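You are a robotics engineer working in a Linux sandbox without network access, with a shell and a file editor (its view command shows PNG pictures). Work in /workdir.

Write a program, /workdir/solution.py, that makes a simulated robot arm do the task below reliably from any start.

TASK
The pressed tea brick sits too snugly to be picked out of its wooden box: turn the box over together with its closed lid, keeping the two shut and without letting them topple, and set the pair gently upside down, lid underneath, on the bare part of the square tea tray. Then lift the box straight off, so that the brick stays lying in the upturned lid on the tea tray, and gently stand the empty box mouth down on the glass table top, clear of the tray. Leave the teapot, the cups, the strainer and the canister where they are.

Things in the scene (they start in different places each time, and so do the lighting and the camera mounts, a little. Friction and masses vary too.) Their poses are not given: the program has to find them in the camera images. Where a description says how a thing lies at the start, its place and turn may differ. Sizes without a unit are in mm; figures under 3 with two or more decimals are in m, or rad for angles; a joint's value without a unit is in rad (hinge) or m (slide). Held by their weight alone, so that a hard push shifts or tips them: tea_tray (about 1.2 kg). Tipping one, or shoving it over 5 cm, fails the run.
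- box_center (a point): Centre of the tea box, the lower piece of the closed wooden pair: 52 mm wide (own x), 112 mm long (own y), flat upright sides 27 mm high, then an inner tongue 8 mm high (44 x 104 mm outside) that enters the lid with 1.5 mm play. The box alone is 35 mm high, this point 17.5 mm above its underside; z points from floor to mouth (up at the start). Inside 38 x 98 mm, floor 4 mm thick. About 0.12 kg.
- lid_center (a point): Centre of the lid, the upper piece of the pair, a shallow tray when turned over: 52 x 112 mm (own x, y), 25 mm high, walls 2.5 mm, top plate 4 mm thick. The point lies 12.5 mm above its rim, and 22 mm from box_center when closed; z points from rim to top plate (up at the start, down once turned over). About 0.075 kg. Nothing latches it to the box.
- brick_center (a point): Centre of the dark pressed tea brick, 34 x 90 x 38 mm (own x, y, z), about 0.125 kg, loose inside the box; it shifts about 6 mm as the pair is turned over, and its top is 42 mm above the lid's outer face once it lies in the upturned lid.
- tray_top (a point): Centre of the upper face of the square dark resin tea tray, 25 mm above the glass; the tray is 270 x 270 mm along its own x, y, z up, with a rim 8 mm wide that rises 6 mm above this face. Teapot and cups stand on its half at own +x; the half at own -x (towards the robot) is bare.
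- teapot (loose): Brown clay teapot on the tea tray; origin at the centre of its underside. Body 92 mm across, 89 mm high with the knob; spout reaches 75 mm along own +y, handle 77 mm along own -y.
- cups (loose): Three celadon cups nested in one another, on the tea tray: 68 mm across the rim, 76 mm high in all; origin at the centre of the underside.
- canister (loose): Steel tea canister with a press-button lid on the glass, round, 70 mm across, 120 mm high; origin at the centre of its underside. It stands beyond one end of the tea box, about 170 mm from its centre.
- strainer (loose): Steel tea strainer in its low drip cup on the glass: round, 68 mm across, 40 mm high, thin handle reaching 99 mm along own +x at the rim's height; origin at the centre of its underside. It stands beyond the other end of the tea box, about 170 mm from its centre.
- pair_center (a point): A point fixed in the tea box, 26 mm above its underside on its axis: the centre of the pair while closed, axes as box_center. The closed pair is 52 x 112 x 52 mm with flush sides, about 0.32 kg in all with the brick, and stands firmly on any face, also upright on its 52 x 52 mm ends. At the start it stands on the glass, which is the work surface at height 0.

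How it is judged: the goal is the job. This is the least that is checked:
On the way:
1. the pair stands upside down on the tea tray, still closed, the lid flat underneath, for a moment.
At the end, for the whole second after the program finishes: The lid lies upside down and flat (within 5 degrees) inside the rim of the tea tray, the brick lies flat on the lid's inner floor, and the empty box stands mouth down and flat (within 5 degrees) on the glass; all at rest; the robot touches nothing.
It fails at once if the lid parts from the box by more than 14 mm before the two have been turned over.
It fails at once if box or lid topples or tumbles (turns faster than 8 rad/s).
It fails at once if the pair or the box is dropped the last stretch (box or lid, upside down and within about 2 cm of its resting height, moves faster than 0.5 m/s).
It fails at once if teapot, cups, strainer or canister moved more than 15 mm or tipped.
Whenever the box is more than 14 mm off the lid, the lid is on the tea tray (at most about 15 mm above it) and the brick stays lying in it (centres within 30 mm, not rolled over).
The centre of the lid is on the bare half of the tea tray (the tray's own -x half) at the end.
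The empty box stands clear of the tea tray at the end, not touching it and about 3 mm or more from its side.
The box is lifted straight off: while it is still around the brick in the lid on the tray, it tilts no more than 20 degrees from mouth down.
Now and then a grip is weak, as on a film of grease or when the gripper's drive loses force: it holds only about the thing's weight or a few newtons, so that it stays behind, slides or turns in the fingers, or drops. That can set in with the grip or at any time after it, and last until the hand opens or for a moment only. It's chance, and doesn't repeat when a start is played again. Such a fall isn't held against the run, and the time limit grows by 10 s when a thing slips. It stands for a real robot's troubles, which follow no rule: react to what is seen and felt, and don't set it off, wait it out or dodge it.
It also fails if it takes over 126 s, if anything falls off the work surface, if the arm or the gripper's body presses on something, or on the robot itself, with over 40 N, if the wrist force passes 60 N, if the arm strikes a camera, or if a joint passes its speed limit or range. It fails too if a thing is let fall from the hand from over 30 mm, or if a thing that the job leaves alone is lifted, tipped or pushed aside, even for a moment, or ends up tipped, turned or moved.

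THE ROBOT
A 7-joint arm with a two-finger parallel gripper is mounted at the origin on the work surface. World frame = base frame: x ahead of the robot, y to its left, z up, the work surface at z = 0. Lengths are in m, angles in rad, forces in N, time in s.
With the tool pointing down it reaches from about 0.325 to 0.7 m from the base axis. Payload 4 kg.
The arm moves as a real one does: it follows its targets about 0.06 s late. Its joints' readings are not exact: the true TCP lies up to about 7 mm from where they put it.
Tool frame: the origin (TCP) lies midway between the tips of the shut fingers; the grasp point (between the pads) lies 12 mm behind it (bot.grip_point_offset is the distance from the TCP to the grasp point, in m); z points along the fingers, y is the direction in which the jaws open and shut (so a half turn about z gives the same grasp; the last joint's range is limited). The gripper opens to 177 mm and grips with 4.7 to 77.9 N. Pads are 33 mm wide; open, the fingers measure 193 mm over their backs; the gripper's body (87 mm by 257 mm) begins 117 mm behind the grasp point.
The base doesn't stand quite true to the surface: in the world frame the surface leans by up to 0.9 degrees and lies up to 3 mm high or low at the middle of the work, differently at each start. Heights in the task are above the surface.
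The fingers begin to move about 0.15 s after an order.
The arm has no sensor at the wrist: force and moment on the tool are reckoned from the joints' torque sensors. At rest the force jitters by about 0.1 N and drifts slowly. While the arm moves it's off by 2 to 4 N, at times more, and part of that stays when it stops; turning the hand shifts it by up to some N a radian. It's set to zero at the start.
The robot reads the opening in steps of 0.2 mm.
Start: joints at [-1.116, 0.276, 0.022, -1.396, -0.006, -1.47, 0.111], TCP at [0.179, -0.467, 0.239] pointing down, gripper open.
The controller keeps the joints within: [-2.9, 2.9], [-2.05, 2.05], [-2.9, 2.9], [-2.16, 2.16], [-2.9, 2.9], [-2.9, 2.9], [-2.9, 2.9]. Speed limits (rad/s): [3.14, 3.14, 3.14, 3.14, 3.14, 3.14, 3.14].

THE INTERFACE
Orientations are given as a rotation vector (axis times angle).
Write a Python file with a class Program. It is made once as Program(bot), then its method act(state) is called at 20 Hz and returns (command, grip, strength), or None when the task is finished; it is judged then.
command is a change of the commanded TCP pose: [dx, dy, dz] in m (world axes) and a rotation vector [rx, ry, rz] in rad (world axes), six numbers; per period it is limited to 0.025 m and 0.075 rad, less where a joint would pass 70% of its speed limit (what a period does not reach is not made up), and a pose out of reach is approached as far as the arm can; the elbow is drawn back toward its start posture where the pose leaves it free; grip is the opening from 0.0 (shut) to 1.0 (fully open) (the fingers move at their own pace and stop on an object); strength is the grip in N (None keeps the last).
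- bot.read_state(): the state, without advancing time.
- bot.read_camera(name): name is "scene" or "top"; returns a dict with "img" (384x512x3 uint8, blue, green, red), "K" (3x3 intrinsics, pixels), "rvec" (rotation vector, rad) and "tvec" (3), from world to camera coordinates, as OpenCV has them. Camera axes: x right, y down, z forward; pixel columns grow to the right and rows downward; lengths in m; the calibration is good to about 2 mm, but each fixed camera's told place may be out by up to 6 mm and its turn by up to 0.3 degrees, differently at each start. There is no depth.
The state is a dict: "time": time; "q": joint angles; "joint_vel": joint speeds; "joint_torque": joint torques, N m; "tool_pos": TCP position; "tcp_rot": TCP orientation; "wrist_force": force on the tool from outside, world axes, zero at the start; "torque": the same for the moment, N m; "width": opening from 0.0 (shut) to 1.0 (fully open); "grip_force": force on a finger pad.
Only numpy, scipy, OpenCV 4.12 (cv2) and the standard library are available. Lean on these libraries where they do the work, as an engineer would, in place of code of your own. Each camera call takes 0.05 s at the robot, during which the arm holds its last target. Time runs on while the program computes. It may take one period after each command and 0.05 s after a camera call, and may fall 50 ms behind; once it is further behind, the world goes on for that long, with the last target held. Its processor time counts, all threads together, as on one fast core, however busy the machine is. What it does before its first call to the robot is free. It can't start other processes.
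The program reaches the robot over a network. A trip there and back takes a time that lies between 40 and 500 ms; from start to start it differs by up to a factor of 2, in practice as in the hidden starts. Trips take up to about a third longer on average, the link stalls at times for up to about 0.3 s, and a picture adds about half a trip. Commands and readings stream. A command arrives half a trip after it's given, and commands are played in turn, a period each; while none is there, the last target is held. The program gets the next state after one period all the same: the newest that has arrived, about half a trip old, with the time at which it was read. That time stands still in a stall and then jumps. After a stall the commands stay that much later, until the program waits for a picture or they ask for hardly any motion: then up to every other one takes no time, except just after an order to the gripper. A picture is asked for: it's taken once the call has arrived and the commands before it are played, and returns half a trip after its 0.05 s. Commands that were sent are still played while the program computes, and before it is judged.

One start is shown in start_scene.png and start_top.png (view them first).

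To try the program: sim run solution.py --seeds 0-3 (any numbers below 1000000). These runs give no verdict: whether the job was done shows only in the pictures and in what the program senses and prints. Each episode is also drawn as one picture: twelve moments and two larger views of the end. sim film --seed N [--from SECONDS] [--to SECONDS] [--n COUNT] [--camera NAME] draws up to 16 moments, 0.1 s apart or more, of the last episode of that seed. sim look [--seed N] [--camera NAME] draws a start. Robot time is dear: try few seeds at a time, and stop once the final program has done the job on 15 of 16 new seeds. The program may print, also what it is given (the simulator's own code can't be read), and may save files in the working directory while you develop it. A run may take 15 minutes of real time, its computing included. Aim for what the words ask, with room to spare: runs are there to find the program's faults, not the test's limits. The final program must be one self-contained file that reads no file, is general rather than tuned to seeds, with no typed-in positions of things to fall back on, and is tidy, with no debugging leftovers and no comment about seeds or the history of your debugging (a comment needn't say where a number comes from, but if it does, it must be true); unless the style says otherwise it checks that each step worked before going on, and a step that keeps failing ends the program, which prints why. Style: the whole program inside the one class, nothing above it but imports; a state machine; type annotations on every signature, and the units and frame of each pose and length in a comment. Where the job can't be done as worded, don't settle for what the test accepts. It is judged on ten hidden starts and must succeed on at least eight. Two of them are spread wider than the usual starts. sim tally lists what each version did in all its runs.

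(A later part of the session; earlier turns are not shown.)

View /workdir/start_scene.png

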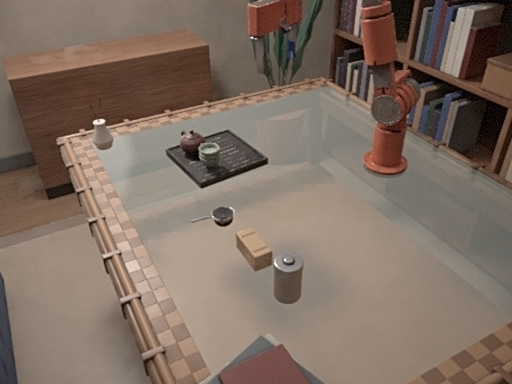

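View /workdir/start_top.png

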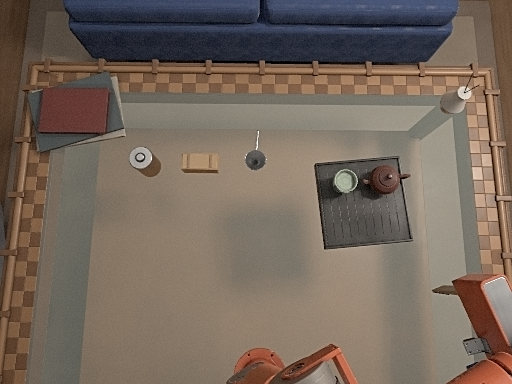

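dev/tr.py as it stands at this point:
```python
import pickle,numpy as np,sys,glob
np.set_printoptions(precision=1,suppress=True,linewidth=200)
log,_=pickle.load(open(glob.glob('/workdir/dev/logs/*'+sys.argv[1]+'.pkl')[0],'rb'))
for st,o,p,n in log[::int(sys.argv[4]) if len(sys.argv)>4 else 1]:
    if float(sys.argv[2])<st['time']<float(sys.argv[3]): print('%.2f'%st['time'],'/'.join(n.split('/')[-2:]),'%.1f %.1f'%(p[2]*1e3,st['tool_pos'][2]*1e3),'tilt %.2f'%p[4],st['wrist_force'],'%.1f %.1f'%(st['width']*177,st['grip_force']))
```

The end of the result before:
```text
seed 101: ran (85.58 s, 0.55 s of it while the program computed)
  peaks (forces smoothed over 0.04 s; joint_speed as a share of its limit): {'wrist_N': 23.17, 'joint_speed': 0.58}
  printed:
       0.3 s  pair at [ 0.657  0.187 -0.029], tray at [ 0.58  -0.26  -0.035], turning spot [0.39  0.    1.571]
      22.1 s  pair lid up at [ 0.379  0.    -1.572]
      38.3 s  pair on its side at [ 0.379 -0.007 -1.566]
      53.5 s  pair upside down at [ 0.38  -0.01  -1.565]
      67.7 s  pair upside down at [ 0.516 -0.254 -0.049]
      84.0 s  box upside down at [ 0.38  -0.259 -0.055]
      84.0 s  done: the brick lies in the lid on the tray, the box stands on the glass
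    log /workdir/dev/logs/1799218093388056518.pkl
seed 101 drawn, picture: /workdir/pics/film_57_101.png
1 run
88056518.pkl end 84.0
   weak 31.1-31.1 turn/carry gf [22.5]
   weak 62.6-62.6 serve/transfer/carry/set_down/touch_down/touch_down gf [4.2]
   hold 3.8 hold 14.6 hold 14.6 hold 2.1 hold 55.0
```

```bash
cd /workdir && python3 - <<'E'
import pickle,glob,itertools,numpy as np
log,_=pickle.load(open(sorted(glob.glob('dev/logs/*.pkl'))[-1],'rb'))
for k,g in itertools.groupby(log,key=lambda l:('set_down' in l[3], 'touch_down' in l[3])):
    g=list(g)
    if k[1] or k[0]: print(k,'%.1f-%.1f'%(g[0][0]['time'],g[-1][0]['time']),'z %.1f'%(g[-1][0]['tool_pos'][2]*1e3),'F %.1f'%max(np.linalg.norm(l[0]['wrist_force']) for l in g))
E
python3 dev/tr.py 88056518 18.2 21
```

```text
(False, True) 5.8-8.4 z -0.8 F 3.3
(True, False) 14.3-14.8 z 15.3 F 5.8
(True, True) 14.9-17.9 z -0.1 F 13.3
(True, False) 18.0-19.2 z 4.8 F 13.4
(False, True) 23.3-26.1 z 7.0 F 4.5
(True, False) 31.3-31.6 z 24.4 F 5.8
(True, True) 31.7-34.5 z 10.5 F 10.7
(True, False) 34.5-35.7 z 15.4 F 10.9
(False, True) 39.4-41.1 z 6.7 F 4.4
(True, False) 46.2-46.6 z 24.5 F 5.7
(True, True) 46.7-49.7 z 5.8 F 10.4
(True, False) 49.8-51.0 z 10.4 F 10.9
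(False, True) 55.2-56.7 z -2.8 F 3.3
(True, False) 61.9-62.2 z 58.5 F 6.5
(True, True) 62.3-64.5 z 24.2 F 11.7
(True, False) 64.6-65.8 z 24.4 F 25.9
(False, True) 69.4-71.2 z 24.3 F 4.5
(True, False) 75.4-75.7 z 49.7 F 5.6
(True, True) 75.8-80.9 z -2.9 F 13.3
(True, False) 81.0-82.2 z 0.5 F 24.4
18.23 release/move_jaws 0.2 -0.9 tilt 0.00 [-3.7 -0.5 12.3] 52.0 4.7
18.28 release/hold 0.2 -1.1 tilt 0.00 [-3.9  0.1 12.8] 52.0 4.7
18.34 release/hold 0.2 -1.2 tilt 0.00 [-3.8 -0.2 10.5] 52.0 4.7
18.38 release/hold 0.2 -1.1 tilt 0.00 [-3.8 -0.3  7.3] 52.0 4.7
18.43 release/hold 0.2 -1.1 tilt 0.00 [-3.7 -0.4  3.3] 52.0 4.7
18.48 set_down/glide 1.7 -1.1 tilt 0.00 [-3.9 -0.3  0.3] 52.0 4.7
18.54 set_down/glide 3.2 -1.1 tilt 0.00 [-3.5 -1.2 -0.9] 52.0 4.7
18.58 set_down/glide 4.7 -1.0 tilt 0.00 [-3.3 -1.8 -1.4] 52.0 4.7
18.63 release/move_jaws 4.7 -1.0 tilt 0.00 [-3.6 -1.4 -2.5] 52.0 4.7
18.68 release/move_jaws 4.7 -0.9 tilt 0.00 [-3.7 -1.  -2.3] 52.0 4.7
18.73 release/move_jaws 4.7 -0.6 tilt 0.00 [-3.3 -1.6  1.7] 53.6 0.0
18.77 release/move_jaws 4.7 -0.4 tilt 0.00 [-3.4 -1.7  1.4] 55.3 0.0
18.84 release/move_jaws 4.7 -0.1 tilt 0.00 [-2.7 -1.1  0.7] 55.8 0.0
18.88 release/move_jaws 4.7 0.8 tilt 0.00 [-4.5 -1.3 -0.3] 56.0 0.0
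18.93 release/move_jaws 4.7 2.5 tilt 0.00 [-2.2 -2.  -1.1] 56.0 0.0
18.99 release/move_jaws 4.7 4.3 tilt 0.00 [-1.4 -0.9 -0.1] 56.0 0.0
19.01 release/hold 4.7 4.5 tilt 0.00 [-1.7 -1.2 -0.3] 56.0 0.0
19.09 release/hold 4.7 4.7 tilt 0.00 [-2.8 -1.9 -1.7] 56.0 0.0
19.13 release/hold 4.7 4.8 tilt 0.00 [-2.8 -2.3 -2.2] 59.1 0.0
19.19 release/hold 4.7 4.8 tilt 0.00 [-3.4 -2.1 -1.9] 65.5 0.0
19.23 travel/glide 7.5 4.8 tilt 0.00 [-3.4 -2.3 -1.9] 70.1 0.0
19.26 travel/glide 13.3 4.9 tilt 0.00 [-3.4 -1.5 -1.6] 74.4 0.0
19.32 travel/glide 21.8 5.0 tilt 0.00 [-3.1 -1.2 -1. ] 83.7 0.0
19.39 travel/glide 33.3 5.1 tilt 0.00 [-2.9 -1.3 -1.2] 92.9 0.0
19.44 travel/glide 47.5 5.1 tilt 0.00 [-2.8 -1.9 -1. ] 99.9 0.0
19.49 travel/glide 64.7 5.2 tilt 0.00 [-2.5 -2.1 -1.4] 106.8 0.0
19.53 travel/glide 84.7 5.2 tilt 0.00 [-2.6 -1.9 -1.1] 109.8 0.0
19.59 travel/glide 104.6 5.4 tilt 0.00 [-2.2 -0.8 -2.6] 111.4 0.0
19.64 travel/glide 121.6 7.5 tilt 0.00 [-3.6 -0.3 -3.9] 111.8 0.0
19.68 travel/glide 135.7 11.7 tilt 0.01 [-3.6 -0.6 -1.6] 112.0 0.0
19.73 travel/glide 147.0 19.6 tilt 0.02 [-3.8 -2.   0.5] 112.0 0.0
19.79 travel/glide 155.5 32.5 tilt 0.04 [-2.3 -1.3 -3.3] 112.0 0.0
19.82 travel/glide 161.1 41.7 tilt 0.06 [-3.5 -2.2 -2.5] 112.0 0.0
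19.89 travel/glide 163.8 63.9 tilt 0.08 [-1.4  0.5 -2.8] 112.0 0.0
19.93 travel/glide 163.8 80.1 tilt 0.10 [-2.1  0.6 -1.2] 112.0 0.0
19.99 travel/glide 163.8 103.5 tilt 0.13 [-0.6 -3.2 -0.1] 112.0 0.0
20.03 travel/glide 163.8 118.4 tilt 0.15 [-1.7 -1.6  0.4] 112.0 0.0
20.07 travel/glide 163.8 131.1 tilt 0.18 [-3.  -0.4 -0.2] 112.0 0.0
20.14 travel/glide 163.8 147.2 tilt 0.20 [-2.8 -1.2  2.5] 112.0 0.0
20.18 travel/glide 163.8 153.6 tilt 0.23 [-5.  -1.2  0.9] 112.0 0.0
20.23 travel/glide 163.8 161.8 tilt 0.25 [-4.9  0.8  1.6] 112.0 0.0
20.26 travel/glide 163.8 163.8 tilt 0.28 [-4.9 -1.1 -0.9] 112.0 0.0
20.30 travel/glide 163.8 165.7 tilt 0.30 [-2.5  0.1  2.8] 112.0 0.0
20.39 travel/glide 163.8 165.5 tilt 0.33 [-3.9  1.  -0.1] 112.0 0.0
20.44 travel/glide 163.8 165.3 tilt 0.35 [-2.7  0.8  0.3] 112.0 0.0
20.49 travel/glide 163.8 165.2 tilt 0.38 [-2.   1.9 -0.4] 112.0 0.0
20.52 travel/glide 163.8 165.2 tilt 0.40 [-3.8  1.8 -0.8] 112.0 0.0
20.56 travel/glide 163.8 165.2 tilt 0.43 [-1.1  0.2  0.8] 112.0 0.0
20.62 travel/glide 163.8 165.1 tilt 0.46 [-2.6  1.4  0.6] 112.0 0.0
20.69 travel/glide 163.8 165.1 tilt 0.48 [-2.6  1.1  1.3] 112.0 0.0
20.72 travel/glide 163.8 165.1 tilt 0.51 [-1.6  1.7  0.3] 112.0 0.0
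20.77 travel/glide 163.8 165.1 tilt 0.53 [-1.   0.6 -0.4] 112.0 0.0
20.83 travel/glide 163.8 165.1 tilt 0.56 [-2.7 -0.5  0.8] 112.0 0.0
20.88 travel/glide 163.8 165.0 tilt 0.58 [-1.4  1.5  0.7] 112.0 0.0
20.93 travel/glide 163.8 165.0 tilt 0.61 [-3.7  1.6  2.7] 112.0 0.0
20.99 travel/glide 163.8 165.0 tilt 0.63 [-0.7  1.1  1.1] 112.0 0.0
```

```bash
cd /workdir && awk 'length>100' solution.py; grep -n "print" solution.py; sim run solution.py --seeds 200-207
```

```text
182:        print(f"{self.state['time']:6.1f} s  {text}")
seed 200: ran (85.72 s, 0.4 s of it while the program computed)
  peaks (forces smoothed over 0.04 s; joint_speed as a share of its limit): {'wrist_N': 26.37, 'joint_speed': 0.58}
  printed:
       0.4 s  pair at [ 0.643 -0.184  0.03 ], tray at [ 0.624  0.228 -0.035], turning spot [ 0.388 -0.041  1.466]
      18.4 s  pair lid up at [ 0.372 -0.039  1.455]
      33.6 s  pair on its side at [ 0.371 -0.043  1.469]
      41.0 s  TURN slipped: the grip is weak
      42.9 s  pair on its side at [ 0.37  -0.043  1.459]
      57.0 s  pair upside down at [ 0.37  -0.046  1.463]
      71.7 s  pair upside down at [ 0.57   0.237 -0.061]
      84.1 s  box upside down at [ 0.42   0.24  -0.031]
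      84.1 s  done: the brick lies in the lid on the tray, the box stands on the glass
seed 201: ran (88.95 s, 0.44 s of it while the program computed)
  peaks (forces smoothed over 0.04 s; joint_speed as a share of its limit): {'wrist_N': 25.26, 'joint_speed': 0.63}
  printed:
       0.4 s  pair at [ 0.626 -0.241 -0.014], tray at [0.668 0.128 0.   ], turning spot [ 0.381 -0.081  1.361]
      19.7 s  pair lid up at [ 0.376 -0.08   1.342]
      28.8 s  TURN slipped: the grip is weak
      30.7 s  pair lid up at [ 0.373 -0.078  1.338]
      45.0 s  pair on its side at [ 0.372 -0.081  1.328]
      59.2 s  pair upside down at [ 0.372 -0.082  1.316]
      74.2 s  pair upside down at [ 0.607  0.128 -0.008]
      87.4 s  box upside down at [ 0.461  0.121 -0.   ]
      87.4 s  done: the brick lies in the lid on the tray, the box stands on the glass
seed 202: ran (84.13 s, 0.48 s of it while the program computed)
  peaks (forces smoothed over 0.04 s; joint_speed as a share of its limit): {'wrist_N': 24.24, 'joint_speed': 0.52}
  printed:
       0.5 s  pair at [ 0.498 -0.134  0.322], tray at [0.632 0.212 0.105], turning spot [ 0.215 -0.372  0.524]
      20.3 s  pair lid up at [ 0.212 -0.368  0.517]
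      36.4 s  pair on its side at [ 0.211 -0.369  0.511]
      50.8 s  pair upside down at [ 0.209 -0.37   0.503]
      68.8 s  pair upside down at [0.572 0.208 0.099]
      82.5 s  box upside down at [0.42  0.201 0.102]
      82.5 s  done: the brick lies in the lid on the tray, the box stands on the glass
seed 203: ran (79.38 s, 0.44 s of it while the program computed)
  peaks (forces smoothed over 0.04 s; joint_speed as a share of its limit): {'wrist_N': 22.97, 'joint_speed': 0.54}
  printed:
       0.3 s  pair at [ 0.609 -0.2   -0.176], tray at [0.52  0.284 0.   ], turning spot [ 0.428 -0.045  1.466]
      19.2 s  pair lid up at [ 0.425 -0.045  1.464]
      34.2 s  pair on its side at [ 0.425 -0.047  1.47 ]
      47.8 s  pair upside down at [ 0.425 -0.048  1.473]
      63.0 s  pair upside down at [0.459 0.281 0.015]
      77.8 s  box upside down at [ 0.32   0.281 -0.016]
      77.8 s  done: the brick lies in the lid on the tray, the box stands on the glass
seed 204: ran (72.78 s, 0.45 s of it while the program computed)
  peaks (forces smoothed over 0.04 s; joint_speed as a share of its limit): {'wrist_N': 21.18, 'joint_speed': 0.57}
  printed:
       0.3 s  pair at [ 0.559 -0.114  0.073], tray at [ 0.472  0.288 -0.07 ], turning spot [ 0.371 -0.121  1.257]
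      17.0 s  pair lid up at [ 0.365 -0.118  1.248]
      31.6 s  pair on its side at [ 0.364 -0.121  1.252]
      44.4 s  pair upside down at [ 0.363 -0.123  1.248]
      59.2 s  pair upside down at [ 0.413  0.299 -0.074]
      71.3 s  box upside down at [ 0.261  0.3   -0.077]
      71.3 s  done: the brick lies in the lid on the tray, the box stands on the glass
seed 205: ran (82.58 s, 0.45 s of it while the program computed)
  peaks (forces smoothed over 0.04 s; joint_speed as a share of its limit): {'wrist_N': 22.12, 'joint_speed': 0.53}
  printed:
       0.4 s  pair at [ 0.59  -0.218 -0.427], tray at [ 0.592  0.296 -0.122], turning spot [0.421 0.089 1.78 ]
      21.8 s  pair lid up at [ 0.416  0.089 -1.382]
      38.7 s  pair on its side at [ 0.417  0.086 -1.392]
      53.6 s  pair upside down at [ 0.418  0.083 -1.394]
      68.0 s  pair upside down at [ 0.53   0.304 -0.126]
      81.0 s  box upside down at [ 0.401  0.341 -0.127]
      81.0 s  done: the brick lies in the lid on the tray, the box stands on the glass
seed 206: ran (85.37 s, 0.53 s of it while the program computed)
  peaks (forces smoothed over 0.04 s; joint_speed as a share of its limit): {'wrist_N': 24.17, 'joint_speed': 0.57}
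  printed:
       0.3 s  pair at [ 0.503 -0.249 -0.365], tray at [0.568 0.224 0.105], turning spot [ 0.316 -0.229  0.942]
      17.4 s  pair lid up at [ 0.31  -0.225  0.928]
      31.9 s  pair on its side at [ 0.308 -0.228  0.932]
      39.3 s  TURN slipped: the grip is weak
      41.0 s  pair on its side at [ 0.308 -0.228  0.93 ]
      54.5 s  pair upside down at [ 0.306 -0.231  0.934]
      70.9 s  pair upside down at [0.506 0.217 0.107]
      83.8 s  box upside down at [0.361 0.22  0.11 ]
      83.8 s  done: the brick lies in the lid on the tray, the box stands on the glass
seed 207: ran (93.26 s, 0.6 s of it while the program computed)
  peaks (forces smoothed over 0.04 s; joint_speed as a share of its limit): {'wrist_N': 27.01, 'joint_speed': 0.57}
  printed:
       0.3 s  pair at [ 0.602 -0.158  0.475], tray at [ 0.548  0.3   -0.052], turning spot [ 0.338 -0.195  1.047]
      11.1 s  FETCH slipped: the grip is weak
      13.1 s  pair lid up at [ 0.593 -0.162  0.473]
      26.5 s  pair lid up at [ 0.331 -0.191  1.042]
      40.9 s  pair on its side at [ 0.33  -0.194  1.034]
      47.6 s  TURN slipped: the load did not rise with the hand
      49.3 s  pair on its side at [ 0.326 -0.198  1.03 ]
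      62.8 s  pair upside down at [ 0.325 -0.2    1.02 ]
      79.5 s  pair upside down at [ 0.498  0.307 -0.057]
      91.7 s  box upside down at [ 0.36   0.301 -0.063]
      91.7 s  done: the brick lies in the lid on the tray, the box stands on the glass
seed 200 drawn, picture: /workdir/pics/film_65_200.png
seed 201 drawn, picture: /workdir/pics/film_65_201.png
seed 202 drawn, picture: /workdir/pics/film_65_202.png
seed 203 drawn, picture: /workdir/pics/film_65_203.png
seed 204 drawn, picture: /workdir/pics/film_65_204.png
seed 205 drawn, picture: /workdir/pics/film_65_205.png
seed 206 drawn, picture: /workdir/pics/film_65_206.png
seed 207 drawn, picture: /workdir/pics/film_65_207.png
8 run
```

View /workdir/pics/film_65_207.png

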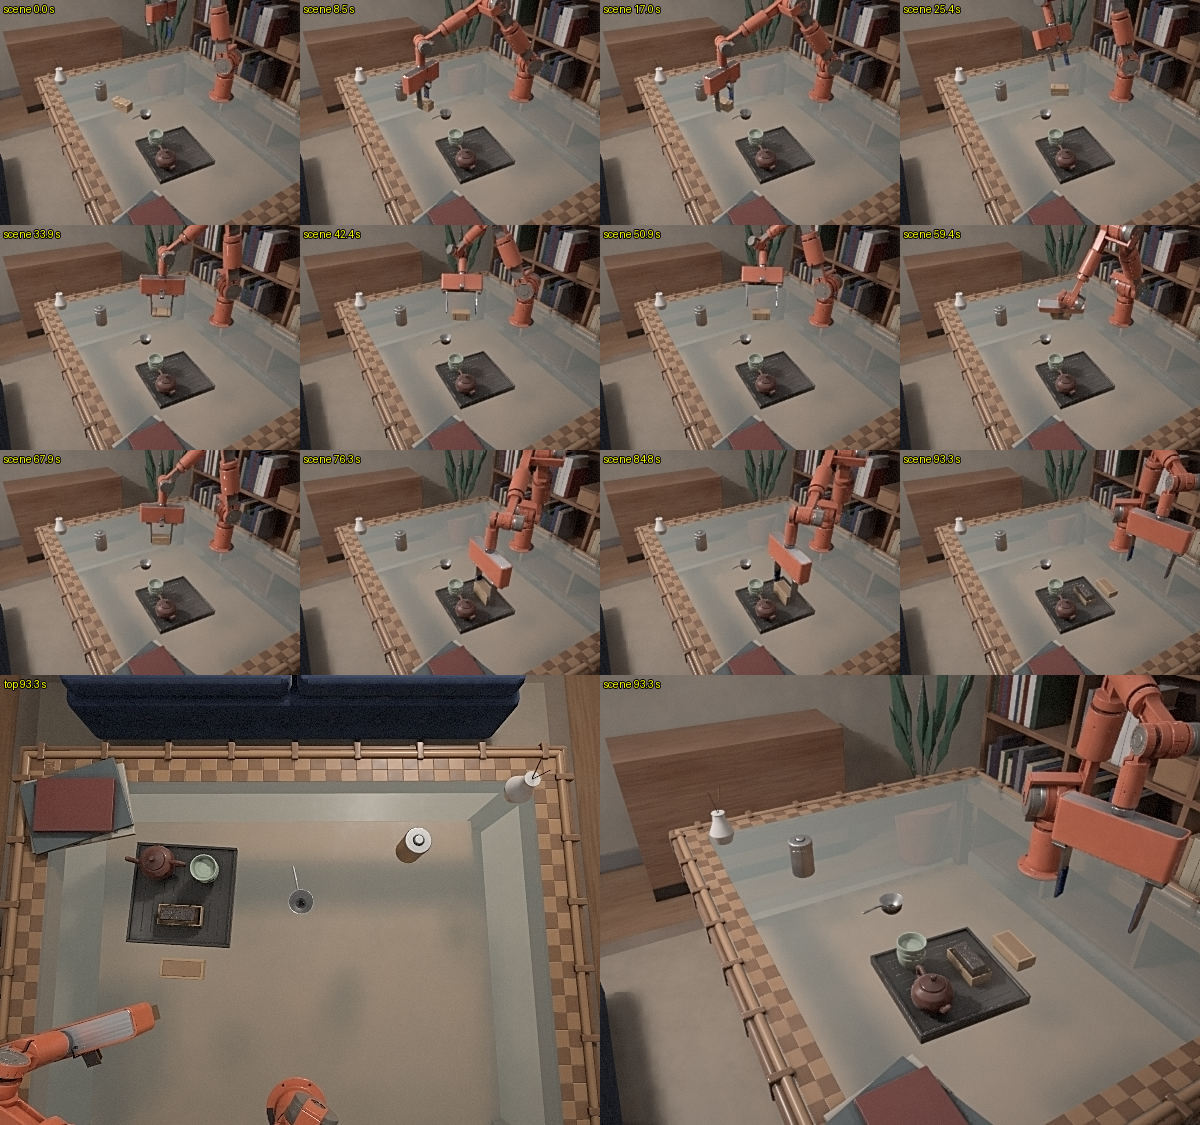

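```bash
cd /workdir && cat > dev/ends.py <<'E'
import sys,cv2,numpy as np
rows=[]
for f in sys.argv[1:]:
    im=cv2.imread(f)
    top=im[675+110:675+370,70:530]; sc=im[675+130:675+390,600+130:600+500]
    a=cv2.GaussianBlur(im[0:225,0:300],(0,0),.8); b=cv2.GaussianBlur(im[450:675,900:1200],(0,0),.8)
    d=np.clip(cv2.absdiff(a,b).astype(int)*4,0,255).astype(np.uint8)
    d=cv2.resize(d[65:195,65:250],(370,260))
    r=np.hstack([top,sc,d]).copy(); cv2.putText(r,f[-7:-4],(5,20),0,.7,(0,255,255),2); rows.append(r)
cv2.imwrite('dev/a.png',np.vstack(rows[:4])); 
if len(rows)>4: cv2.imwrite('dev/b.png',np.vstack(rows[4:]))
E
python3 dev/ends.py pics/film_65_20*.png
```

View /workdir/dev/a.png

View /workdir/dev/b.png

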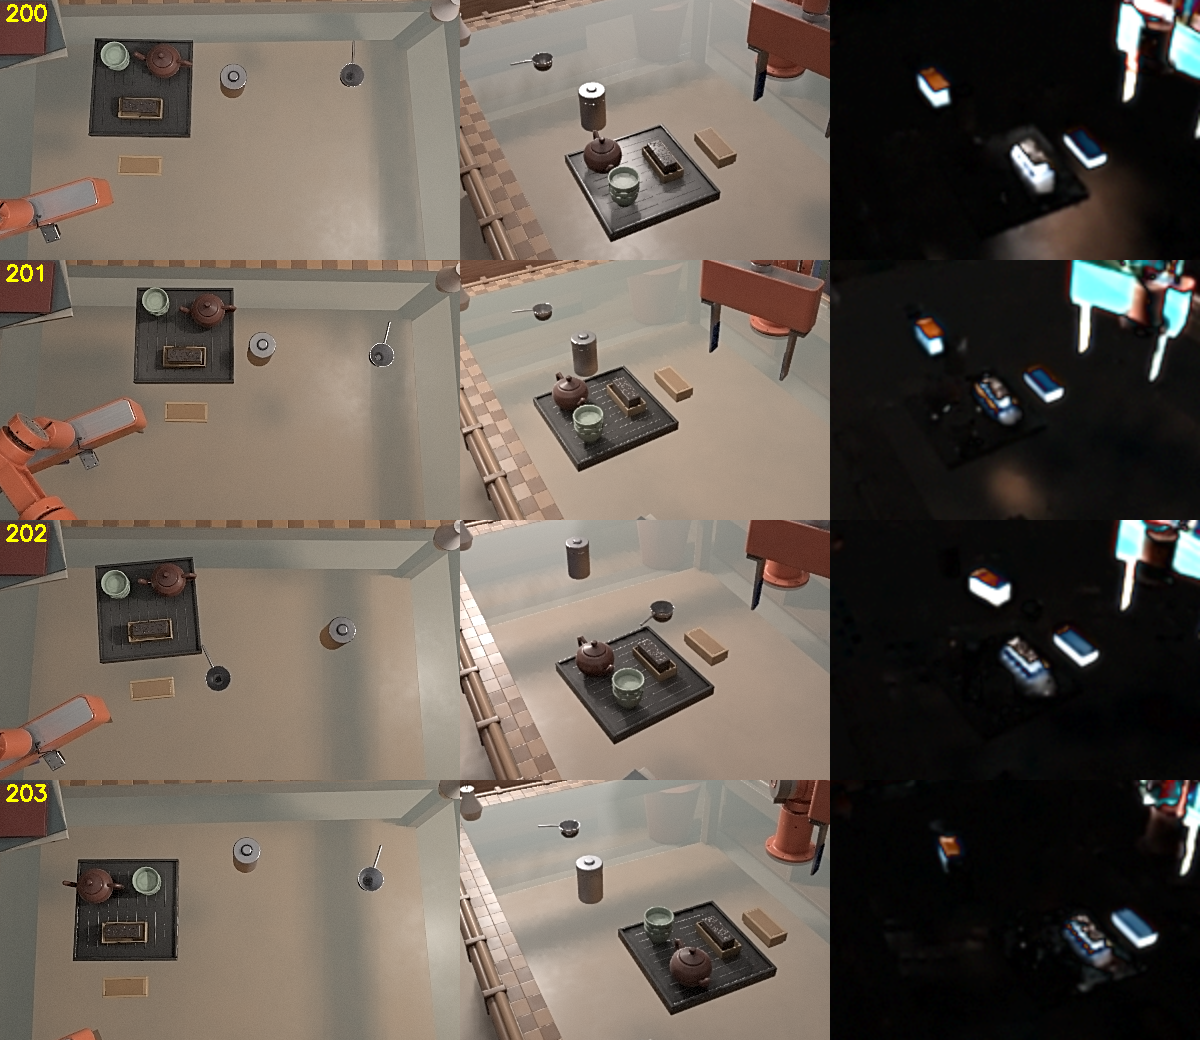

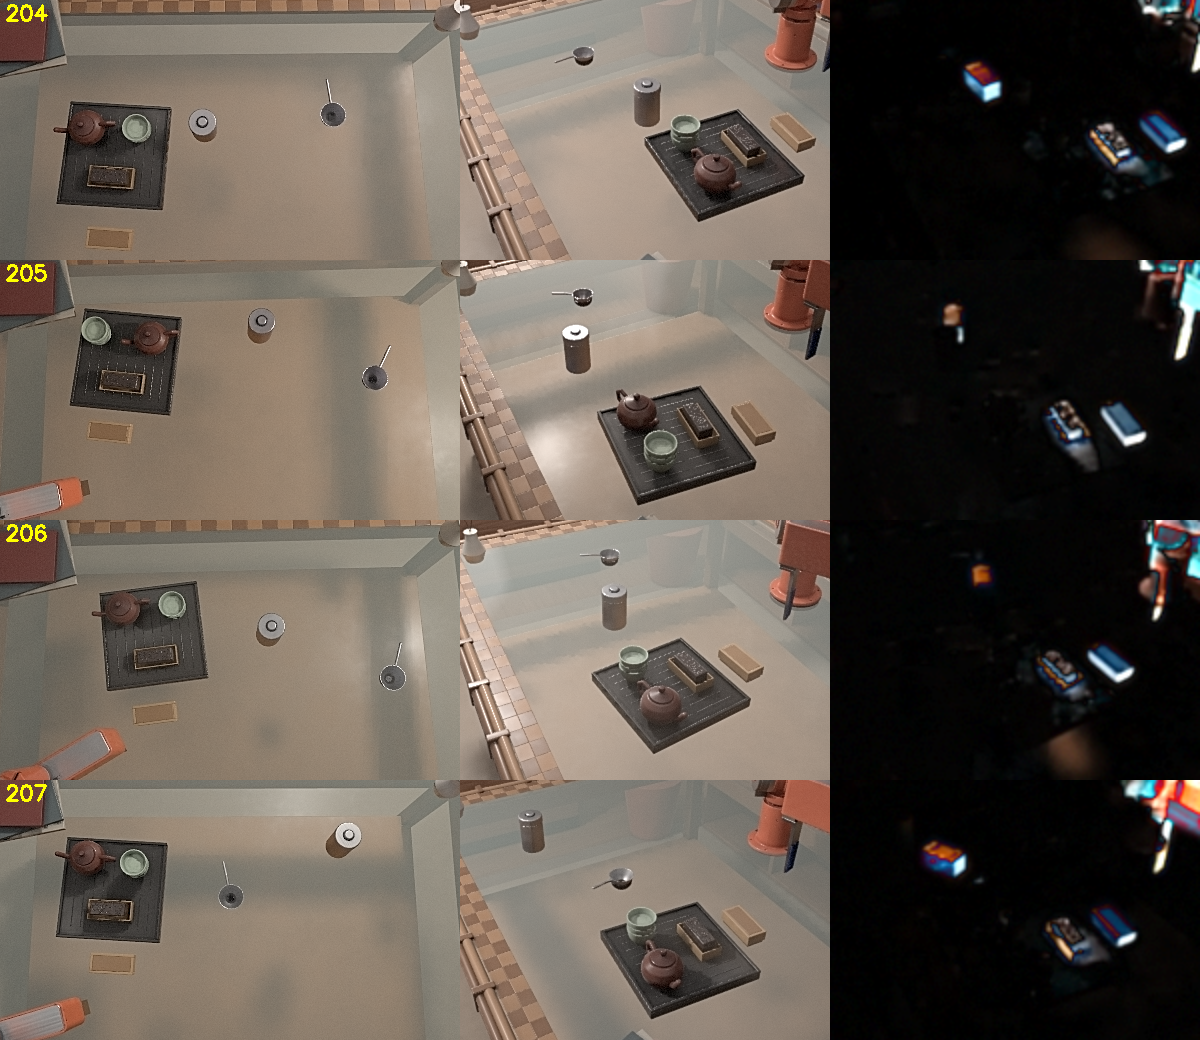

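```bash
cd /workdir && sim run solution.py --seeds 208-215
```

```text
seed 208: ran (83.47 s, 0.42 s of it while the program computed)
  peaks (forces smoothed over 0.04 s; joint_speed as a share of its limit): {'wrist_N': 27.55, 'joint_speed': 0.58}
  printed:
       0.3 s  pair at [ 0.522 -0.205 -0.156], tray at [0.56  0.268 0.122], turning spot [ 0.338 -0.195  1.047]
      17.1 s  pair lid up at [ 0.329 -0.19   1.04 ]
      24.7 s  TURN slipped: the load did not rise with the hand
      26.5 s  pair lid up at [ 0.323 -0.19   1.037]
      40.5 s  pair on its side at [ 0.322 -0.192  1.031]
      53.3 s  pair upside down at [ 0.321 -0.194  1.023]
      69.7 s  pair upside down at [0.507 0.263 0.111]
      81.9 s  box upside down at [0.36  0.262 0.113]
      81.9 s  done: the brick lies in the lid on the tray, the box stands on the glass
seed 209: ran (73.21 s, 0.45 s of it while the program computed)
  peaks (forces smoothed over 0.04 s; joint_speed as a share of its limit): {'wrist_N': 26.47, 'joint_speed': 0.55}
  printed:
       0.3 s  pair at [ 0.612  0.152 -0.309], tray at [ 0.592 -0.276  0.052], turning spot [0.356 0.159 1.99 ]
      18.7 s  pair lid up at [ 0.364  0.162 -1.157]
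      31.9 s  pair on its side at [ 0.364  0.162 -1.169]
      44.9 s  pair upside down at [ 0.365  0.159 -1.185]
      59.5 s  pair upside down at [ 0.524 -0.269  0.053]
      71.7 s  box upside down at [ 0.381 -0.259  0.045]
      71.7 s  done: the brick lies in the lid on the tray, the box stands on the glass
seed 210: ran (73.77 s, 0.38 s of it while the program computed)
  peaks (forces smoothed over 0.04 s; joint_speed as a share of its limit): {'wrist_N': 25.0, 'joint_speed': 0.59}
  printed:
       0.3 s  pair at [ 0.522  0.095 -0.067], tray at [ 0.488 -0.296  0.   ], turning spot [0.356 0.159 1.99 ]
      20.0 s  pair lid up at [ 0.336  0.15  -1.166]
      33.8 s  pair on its side at [ 0.337  0.147 -1.169]
      46.5 s  pair upside down at [ 0.338  0.144 -1.183]
      60.5 s  pair upside down at [ 0.423 -0.282 -0.018]
      72.3 s  box upside down at [ 0.28 -0.28 -0.01]
      72.3 s  done: the brick lies in the lid on the tray, the box stands on the glass
seed 211: ran (78.67 s, 0.43 s of it while the program computed)
  peaks (forces smoothed over 0.04 s; joint_speed as a share of its limit): {'wrist_N': 24.47, 'joint_speed': 0.58}
  printed:
       0.4 s  pair at [ 0.677 -0.19   0.542], tray at [0.564 0.248 0.   ], turning spot [ 0.388 -0.041  1.466]
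      20.6 s  pair lid up at [ 0.379 -0.04   1.457]
      35.2 s  pair on its side at [ 0.379 -0.042  1.449]
      49.4 s  pair upside down at [ 0.379 -0.044  1.433]
      64.4 s  pair upside down at [ 0.511  0.255 -0.01 ]
      77.1 s  box upside down at [0.361 0.262 0.004]
      77.1 s  done: the brick lies in the lid on the tray, the box stands on the glass
seed 212: ran (81.17 s, 0.42 s of it while the program computed)
  peaks (forces smoothed over 0.04 s; joint_speed as a share of its limit): {'wrist_N': 24.46, 'joint_speed': 0.58}
  printed:
       0.3 s  pair at [0.595 0.11  0.003], tray at [ 0.552 -0.376  0.035], turning spot [ 0.388 -0.041  1.466]
      18.9 s  pair lid up at [ 0.379 -0.04   1.447]
      32.5 s  pair on its side at [ 0.379 -0.043  1.448]
      39.2 s  TURN slipped: the grip is weak
      41.1 s  pair on its side at [ 0.378 -0.045  1.438]
      54.6 s  pair upside down at [ 0.378 -0.048  1.437]
      67.9 s  pair upside down at [ 0.484 -0.373  0.027]
      79.6 s  box upside down at [ 0.341 -0.38   0.031]
      79.6 s  done: the brick lies in the lid on the tray, the box stands on the glass
seed 213: ran (90.64 s, 0.43 s of it while the program computed)
  peaks (forces smoothed over 0.04 s; joint_speed as a share of its limit): {'wrist_N': 22.92, 'joint_speed': 0.52}
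  printed:
       0.2 s  pair at [0.615 0.227 0.102], tray at [ 0.54  -0.184 -0.122], turning spot [0.409 0.133 1.885]
      12.7 s  FETCH slipped: the grip is weak
      15.0 s  pair lid up at [0.608 0.226 0.092]
      30.8 s  pair lid up at [ 0.402  0.131 -1.27 ]
      45.9 s  pair on its side at [ 0.403  0.129 -1.257]
      60.1 s  pair upside down at [ 0.403  0.126 -1.248]
      75.2 s  pair upside down at [ 0.48  -0.176 -0.137]
      89.0 s  box upside down at [ 0.34  -0.18  -0.132]
      89.0 s  done: the brick lies in the lid on the tray, the box stands on the glass
seed 214: ran (84.53 s, 0.61 s of it while the program computed)
  peaks (forces smoothed over 0.04 s; joint_speed as a share of its limit): {'wrist_N': 23.85, 'joint_speed': 0.51}
  printed:
       0.4 s  pair at [ 0.446 -0.139  0.132], tray at [ 0.572  0.22  -0.14 ], turning spot [0.32  0.288 2.304]
      24.3 s  pair lid up at [ 0.312  0.281 -0.84 ]
      40.1 s  pair on its side at [ 0.315  0.278 -0.829]
      55.2 s  pair upside down at [ 0.317  0.276 -0.817]
      69.3 s  pair upside down at [ 0.511  0.235 -0.153]
      82.9 s  box upside down at [ 0.38   0.26  -0.153]
      82.9 s  done: the brick lies in the lid on the tray, the box stands on the glass
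seed 215: ran (109.92 s, 0.46 s of it while the program computed)
  peaks (forces smoothed over 0.04 s; joint_speed as a share of its limit): {'wrist_N': 27.74, 'joint_speed': 0.63}
  printed:
       0.4 s  pair at [ 0.542 -0.343  0.271], tray at [0.528 0.104 0.035], turning spot [ 0.261 -0.29   0.733]
      16.9 s  pair lid up at [ 0.257 -0.286  0.722]
      25.4 s  TURN slipped: the load did not rise with the hand
      27.3 s  pair lid up at [ 0.25  -0.284  0.711]
      42.3 s  pair on its side at [ 0.249 -0.285  0.702]
      57.3 s  pair upside down at [ 0.247 -0.286  0.69 ]
      73.2 s  SERVE slipped: the grip gave way during the carry
      75.4 s  pair upside down at [ 0.373 -0.064  0.682]
      93.6 s  pair upside down at [0.474 0.101 0.028]
     108.3 s  box upside down at [0.322 0.201 0.031]
     108.3 s  done: the brick lies in the lid on the tray, the box stands on the glass
seed 208 drawn, picture: /workdir/pics/film_73_208.png
seed 209 drawn, picture: /workdir/pics/film_73_209.png
seed 210 drawn, picture: /workdir/pics/film_73_210.png
seed 211 drawn, picture: /workdir/pics/film_73_211.png
seed 212 drawn, picture: /workdir/pics/film_73_212.png
seed 213 drawn, picture: /workdir/pics/film_73_213.png
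seed 214 drawn, picture: /workdir/pics/film_73_214.png
seed 215 drawn, picture: /workdir/pics/film_73_215.png
8 run
```

```bash
cd /workdir && python3 dev/ends.py pics/film_73_2*.png; sim tally | tail -30; sim film --seed 215 --from 63 --to 75 --n 16
```

View /workdir/dev/a.png

View /workdir/dev/b.png

```text
version 1, dev/probe1.py: 1 runs, on seeds 0; peak wrist force 4 N, highest fall 0 mm, largest shift of a thing to be left alone 0 mm
version 2, dev/snap.py: 24 runs, on seeds 1-24; peak wrist force 1 N, highest fall 0 mm, largest shift of a thing to be left alone 0 mm
version 3, dev/exp.py: 1 runs, on seeds 2; peak wrist force 32 N, highest fall 0 mm, largest shift of a thing to be left alone 0 mm
version 4, dev/wrapped.py: 2 runs, on seeds 6-7; peak wrist force 32 N, highest fall 1 mm, largest shift of a thing to be left alone 0 mm
version 5, dev/wrapped.py: 8 runs, on seeds 8-15; peak wrist force 27 N, highest fall 4 mm, largest shift of a thing to be left alone 0 mm
version 6, dev/wrapped.py: 8 runs, on seeds 16-23; peak wrist force 28 N, highest fall 2 mm, largest shift of a thing to be left alone 0 mm
version 7, dev/exp2.py: 2 runs, on seeds 21-22; peak wrist force 24 N, highest fall 0 mm, largest shift of a thing to be left alone 0 mm
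version 8, dev/exp2.py: 2 runs, on seeds 19,22; peak wrist force 24 N, highest fall 0 mm, largest shift of a thing to be left alone 0 mm
version 9, dev/wrapped.py: 8 runs, on seeds 100-107; peak wrist force 59 N, highest fall 4 mm, largest shift of a thing to be left alone 0 mm
version 10, dev/tiptest.py: 1 runs, on seeds 101; peak wrist force 23 N, highest fall 4 mm, largest shift of a thing to be left alone 0 mm
version 11, solution.py as it stands: 16 runs, on seeds 200-215; peak wrist force 28 N, highest fall 3 mm, largest shift of a thing to be left alone 0 mm
picture: /workdir/pics/part_3_215.png
```

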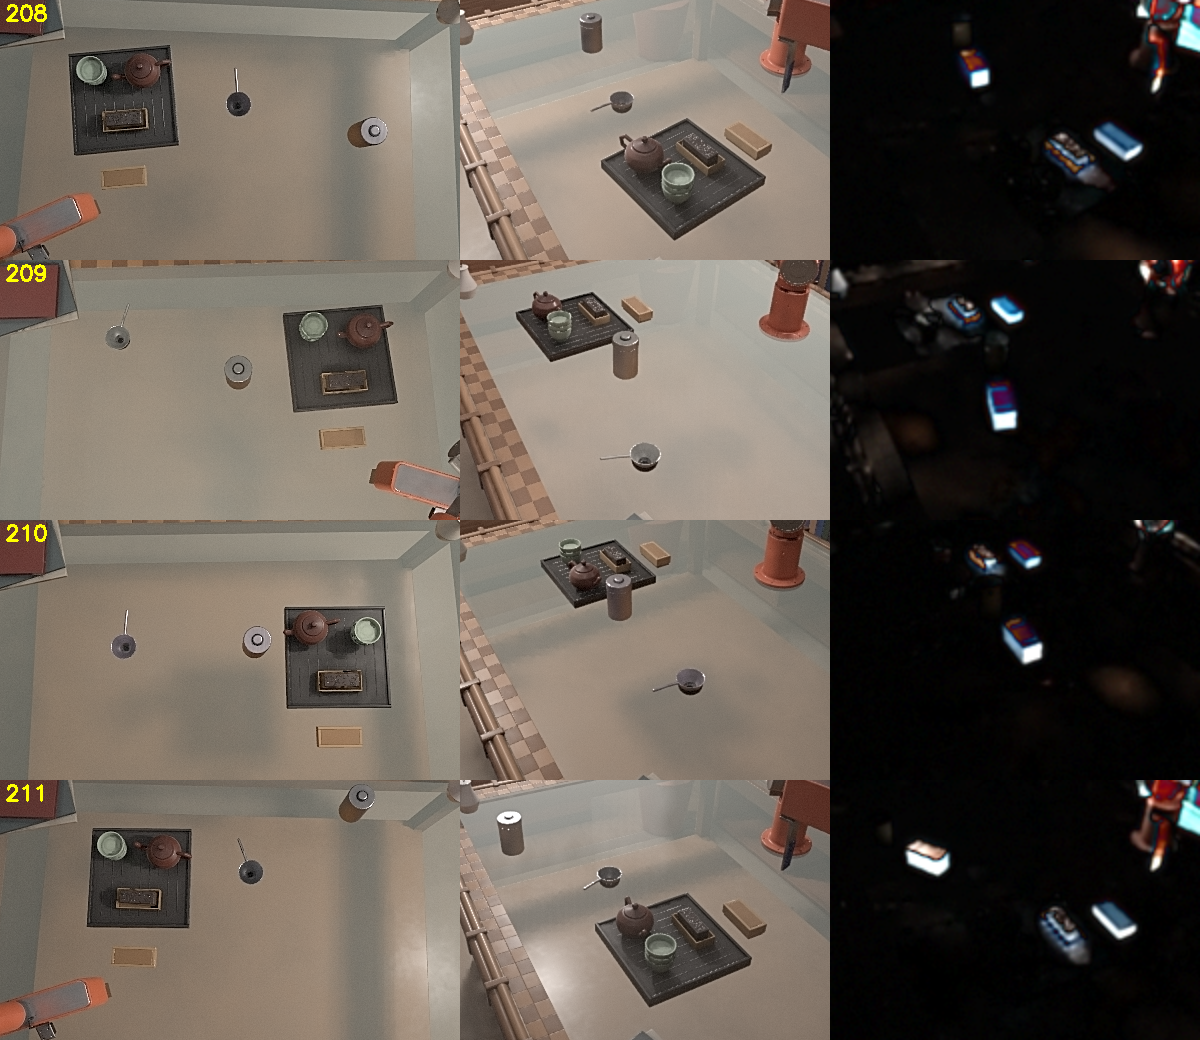

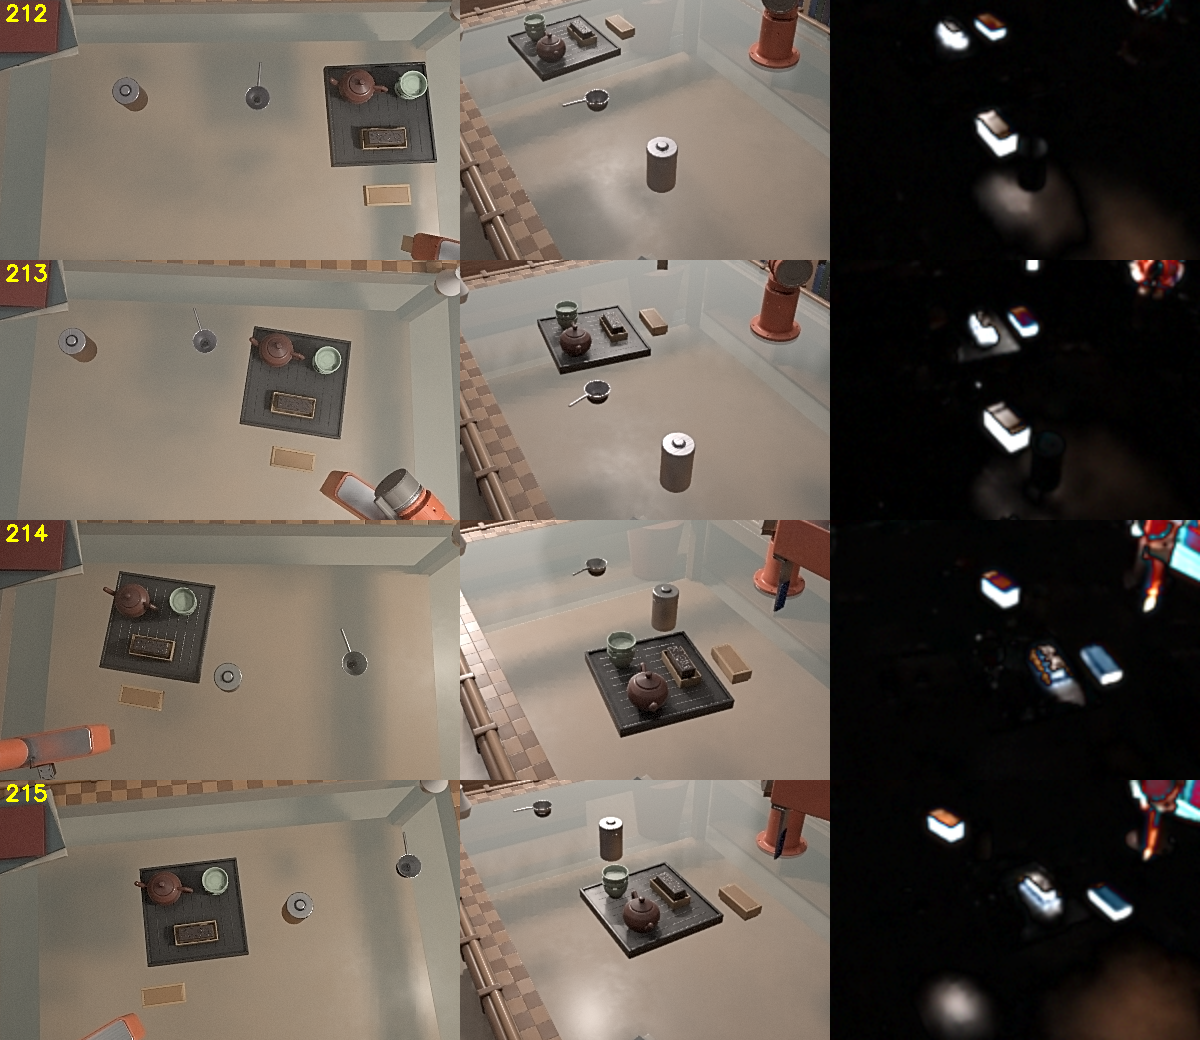

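View /workdir/pics/part_3_215.png

```bash
cd /workdir && sim film --seed 215 --from 21.8 --to 25.4 --n 4; sim film --seed 208 --from 21.2 --to 24.7 --n 4;  sim film --seed 207 --from 44.2 --to 47.6 --n 4; python3 -c "
import cv2,glob
for f in sorted(glob.glob('pics/part_*')): print(f,cv2.imread(f).shape)"
```

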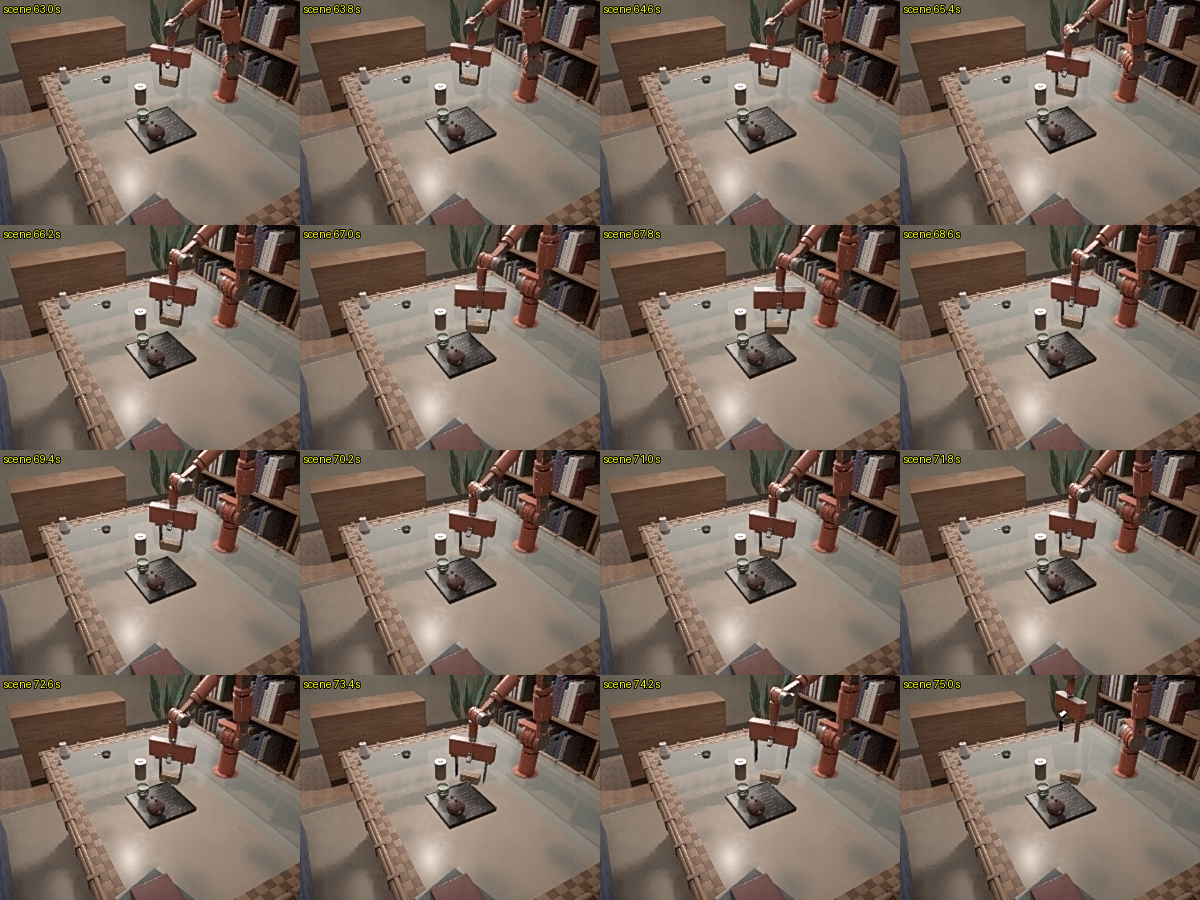

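```text
picture: /workdir/pics/part_4_215.png
picture: /workdir/pics/part_5_208.png
picture: /workdir/pics/part_6_207.png
pics/part_0_2.png (450, 1200, 3)
pics/part_1_2.png (450, 1200, 3)
pics/part_2_10.png (675, 1200, 3)
pics/part_3_215.png (900, 1200, 3)
pics/part_4_215.png (900, 1200, 3)
pics/part_5_208.png (900, 1200, 3)
pics/part_6_207.png (900, 1200, 3)
```

```bash
cd /workdir && python3 - <<'E'
import cv2,numpy as np
rows=[]
for f,(cx,cy) in (('pics/part_4_215.png',(338,158)),('pics/part_5_208.png',(325,178)),('pics/part_6_207.png',(322,176))):
    im=cv2.imread(f); r=[]
    for oy in (0,450):
        for ox in (0,600):
            r.append(cv2.resize(im[oy+cy-45:oy+cy+35,ox+cx-50:ox+cx+50],None,fx=3,fy=3,interpolation=cv2.INTER_CUBIC))
    rows.append(np.hstack(r))
cv2.imwrite('dev/a.png',np.vstack(rows))
E
```

View /workdir/dev/a.png

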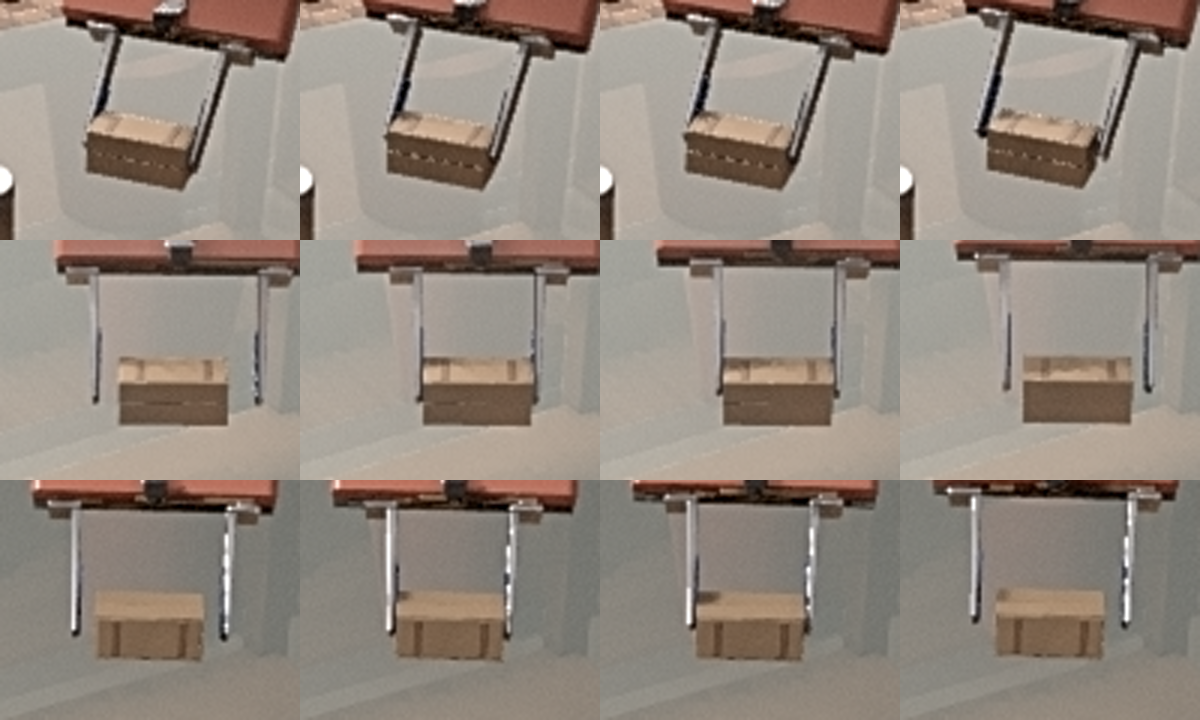

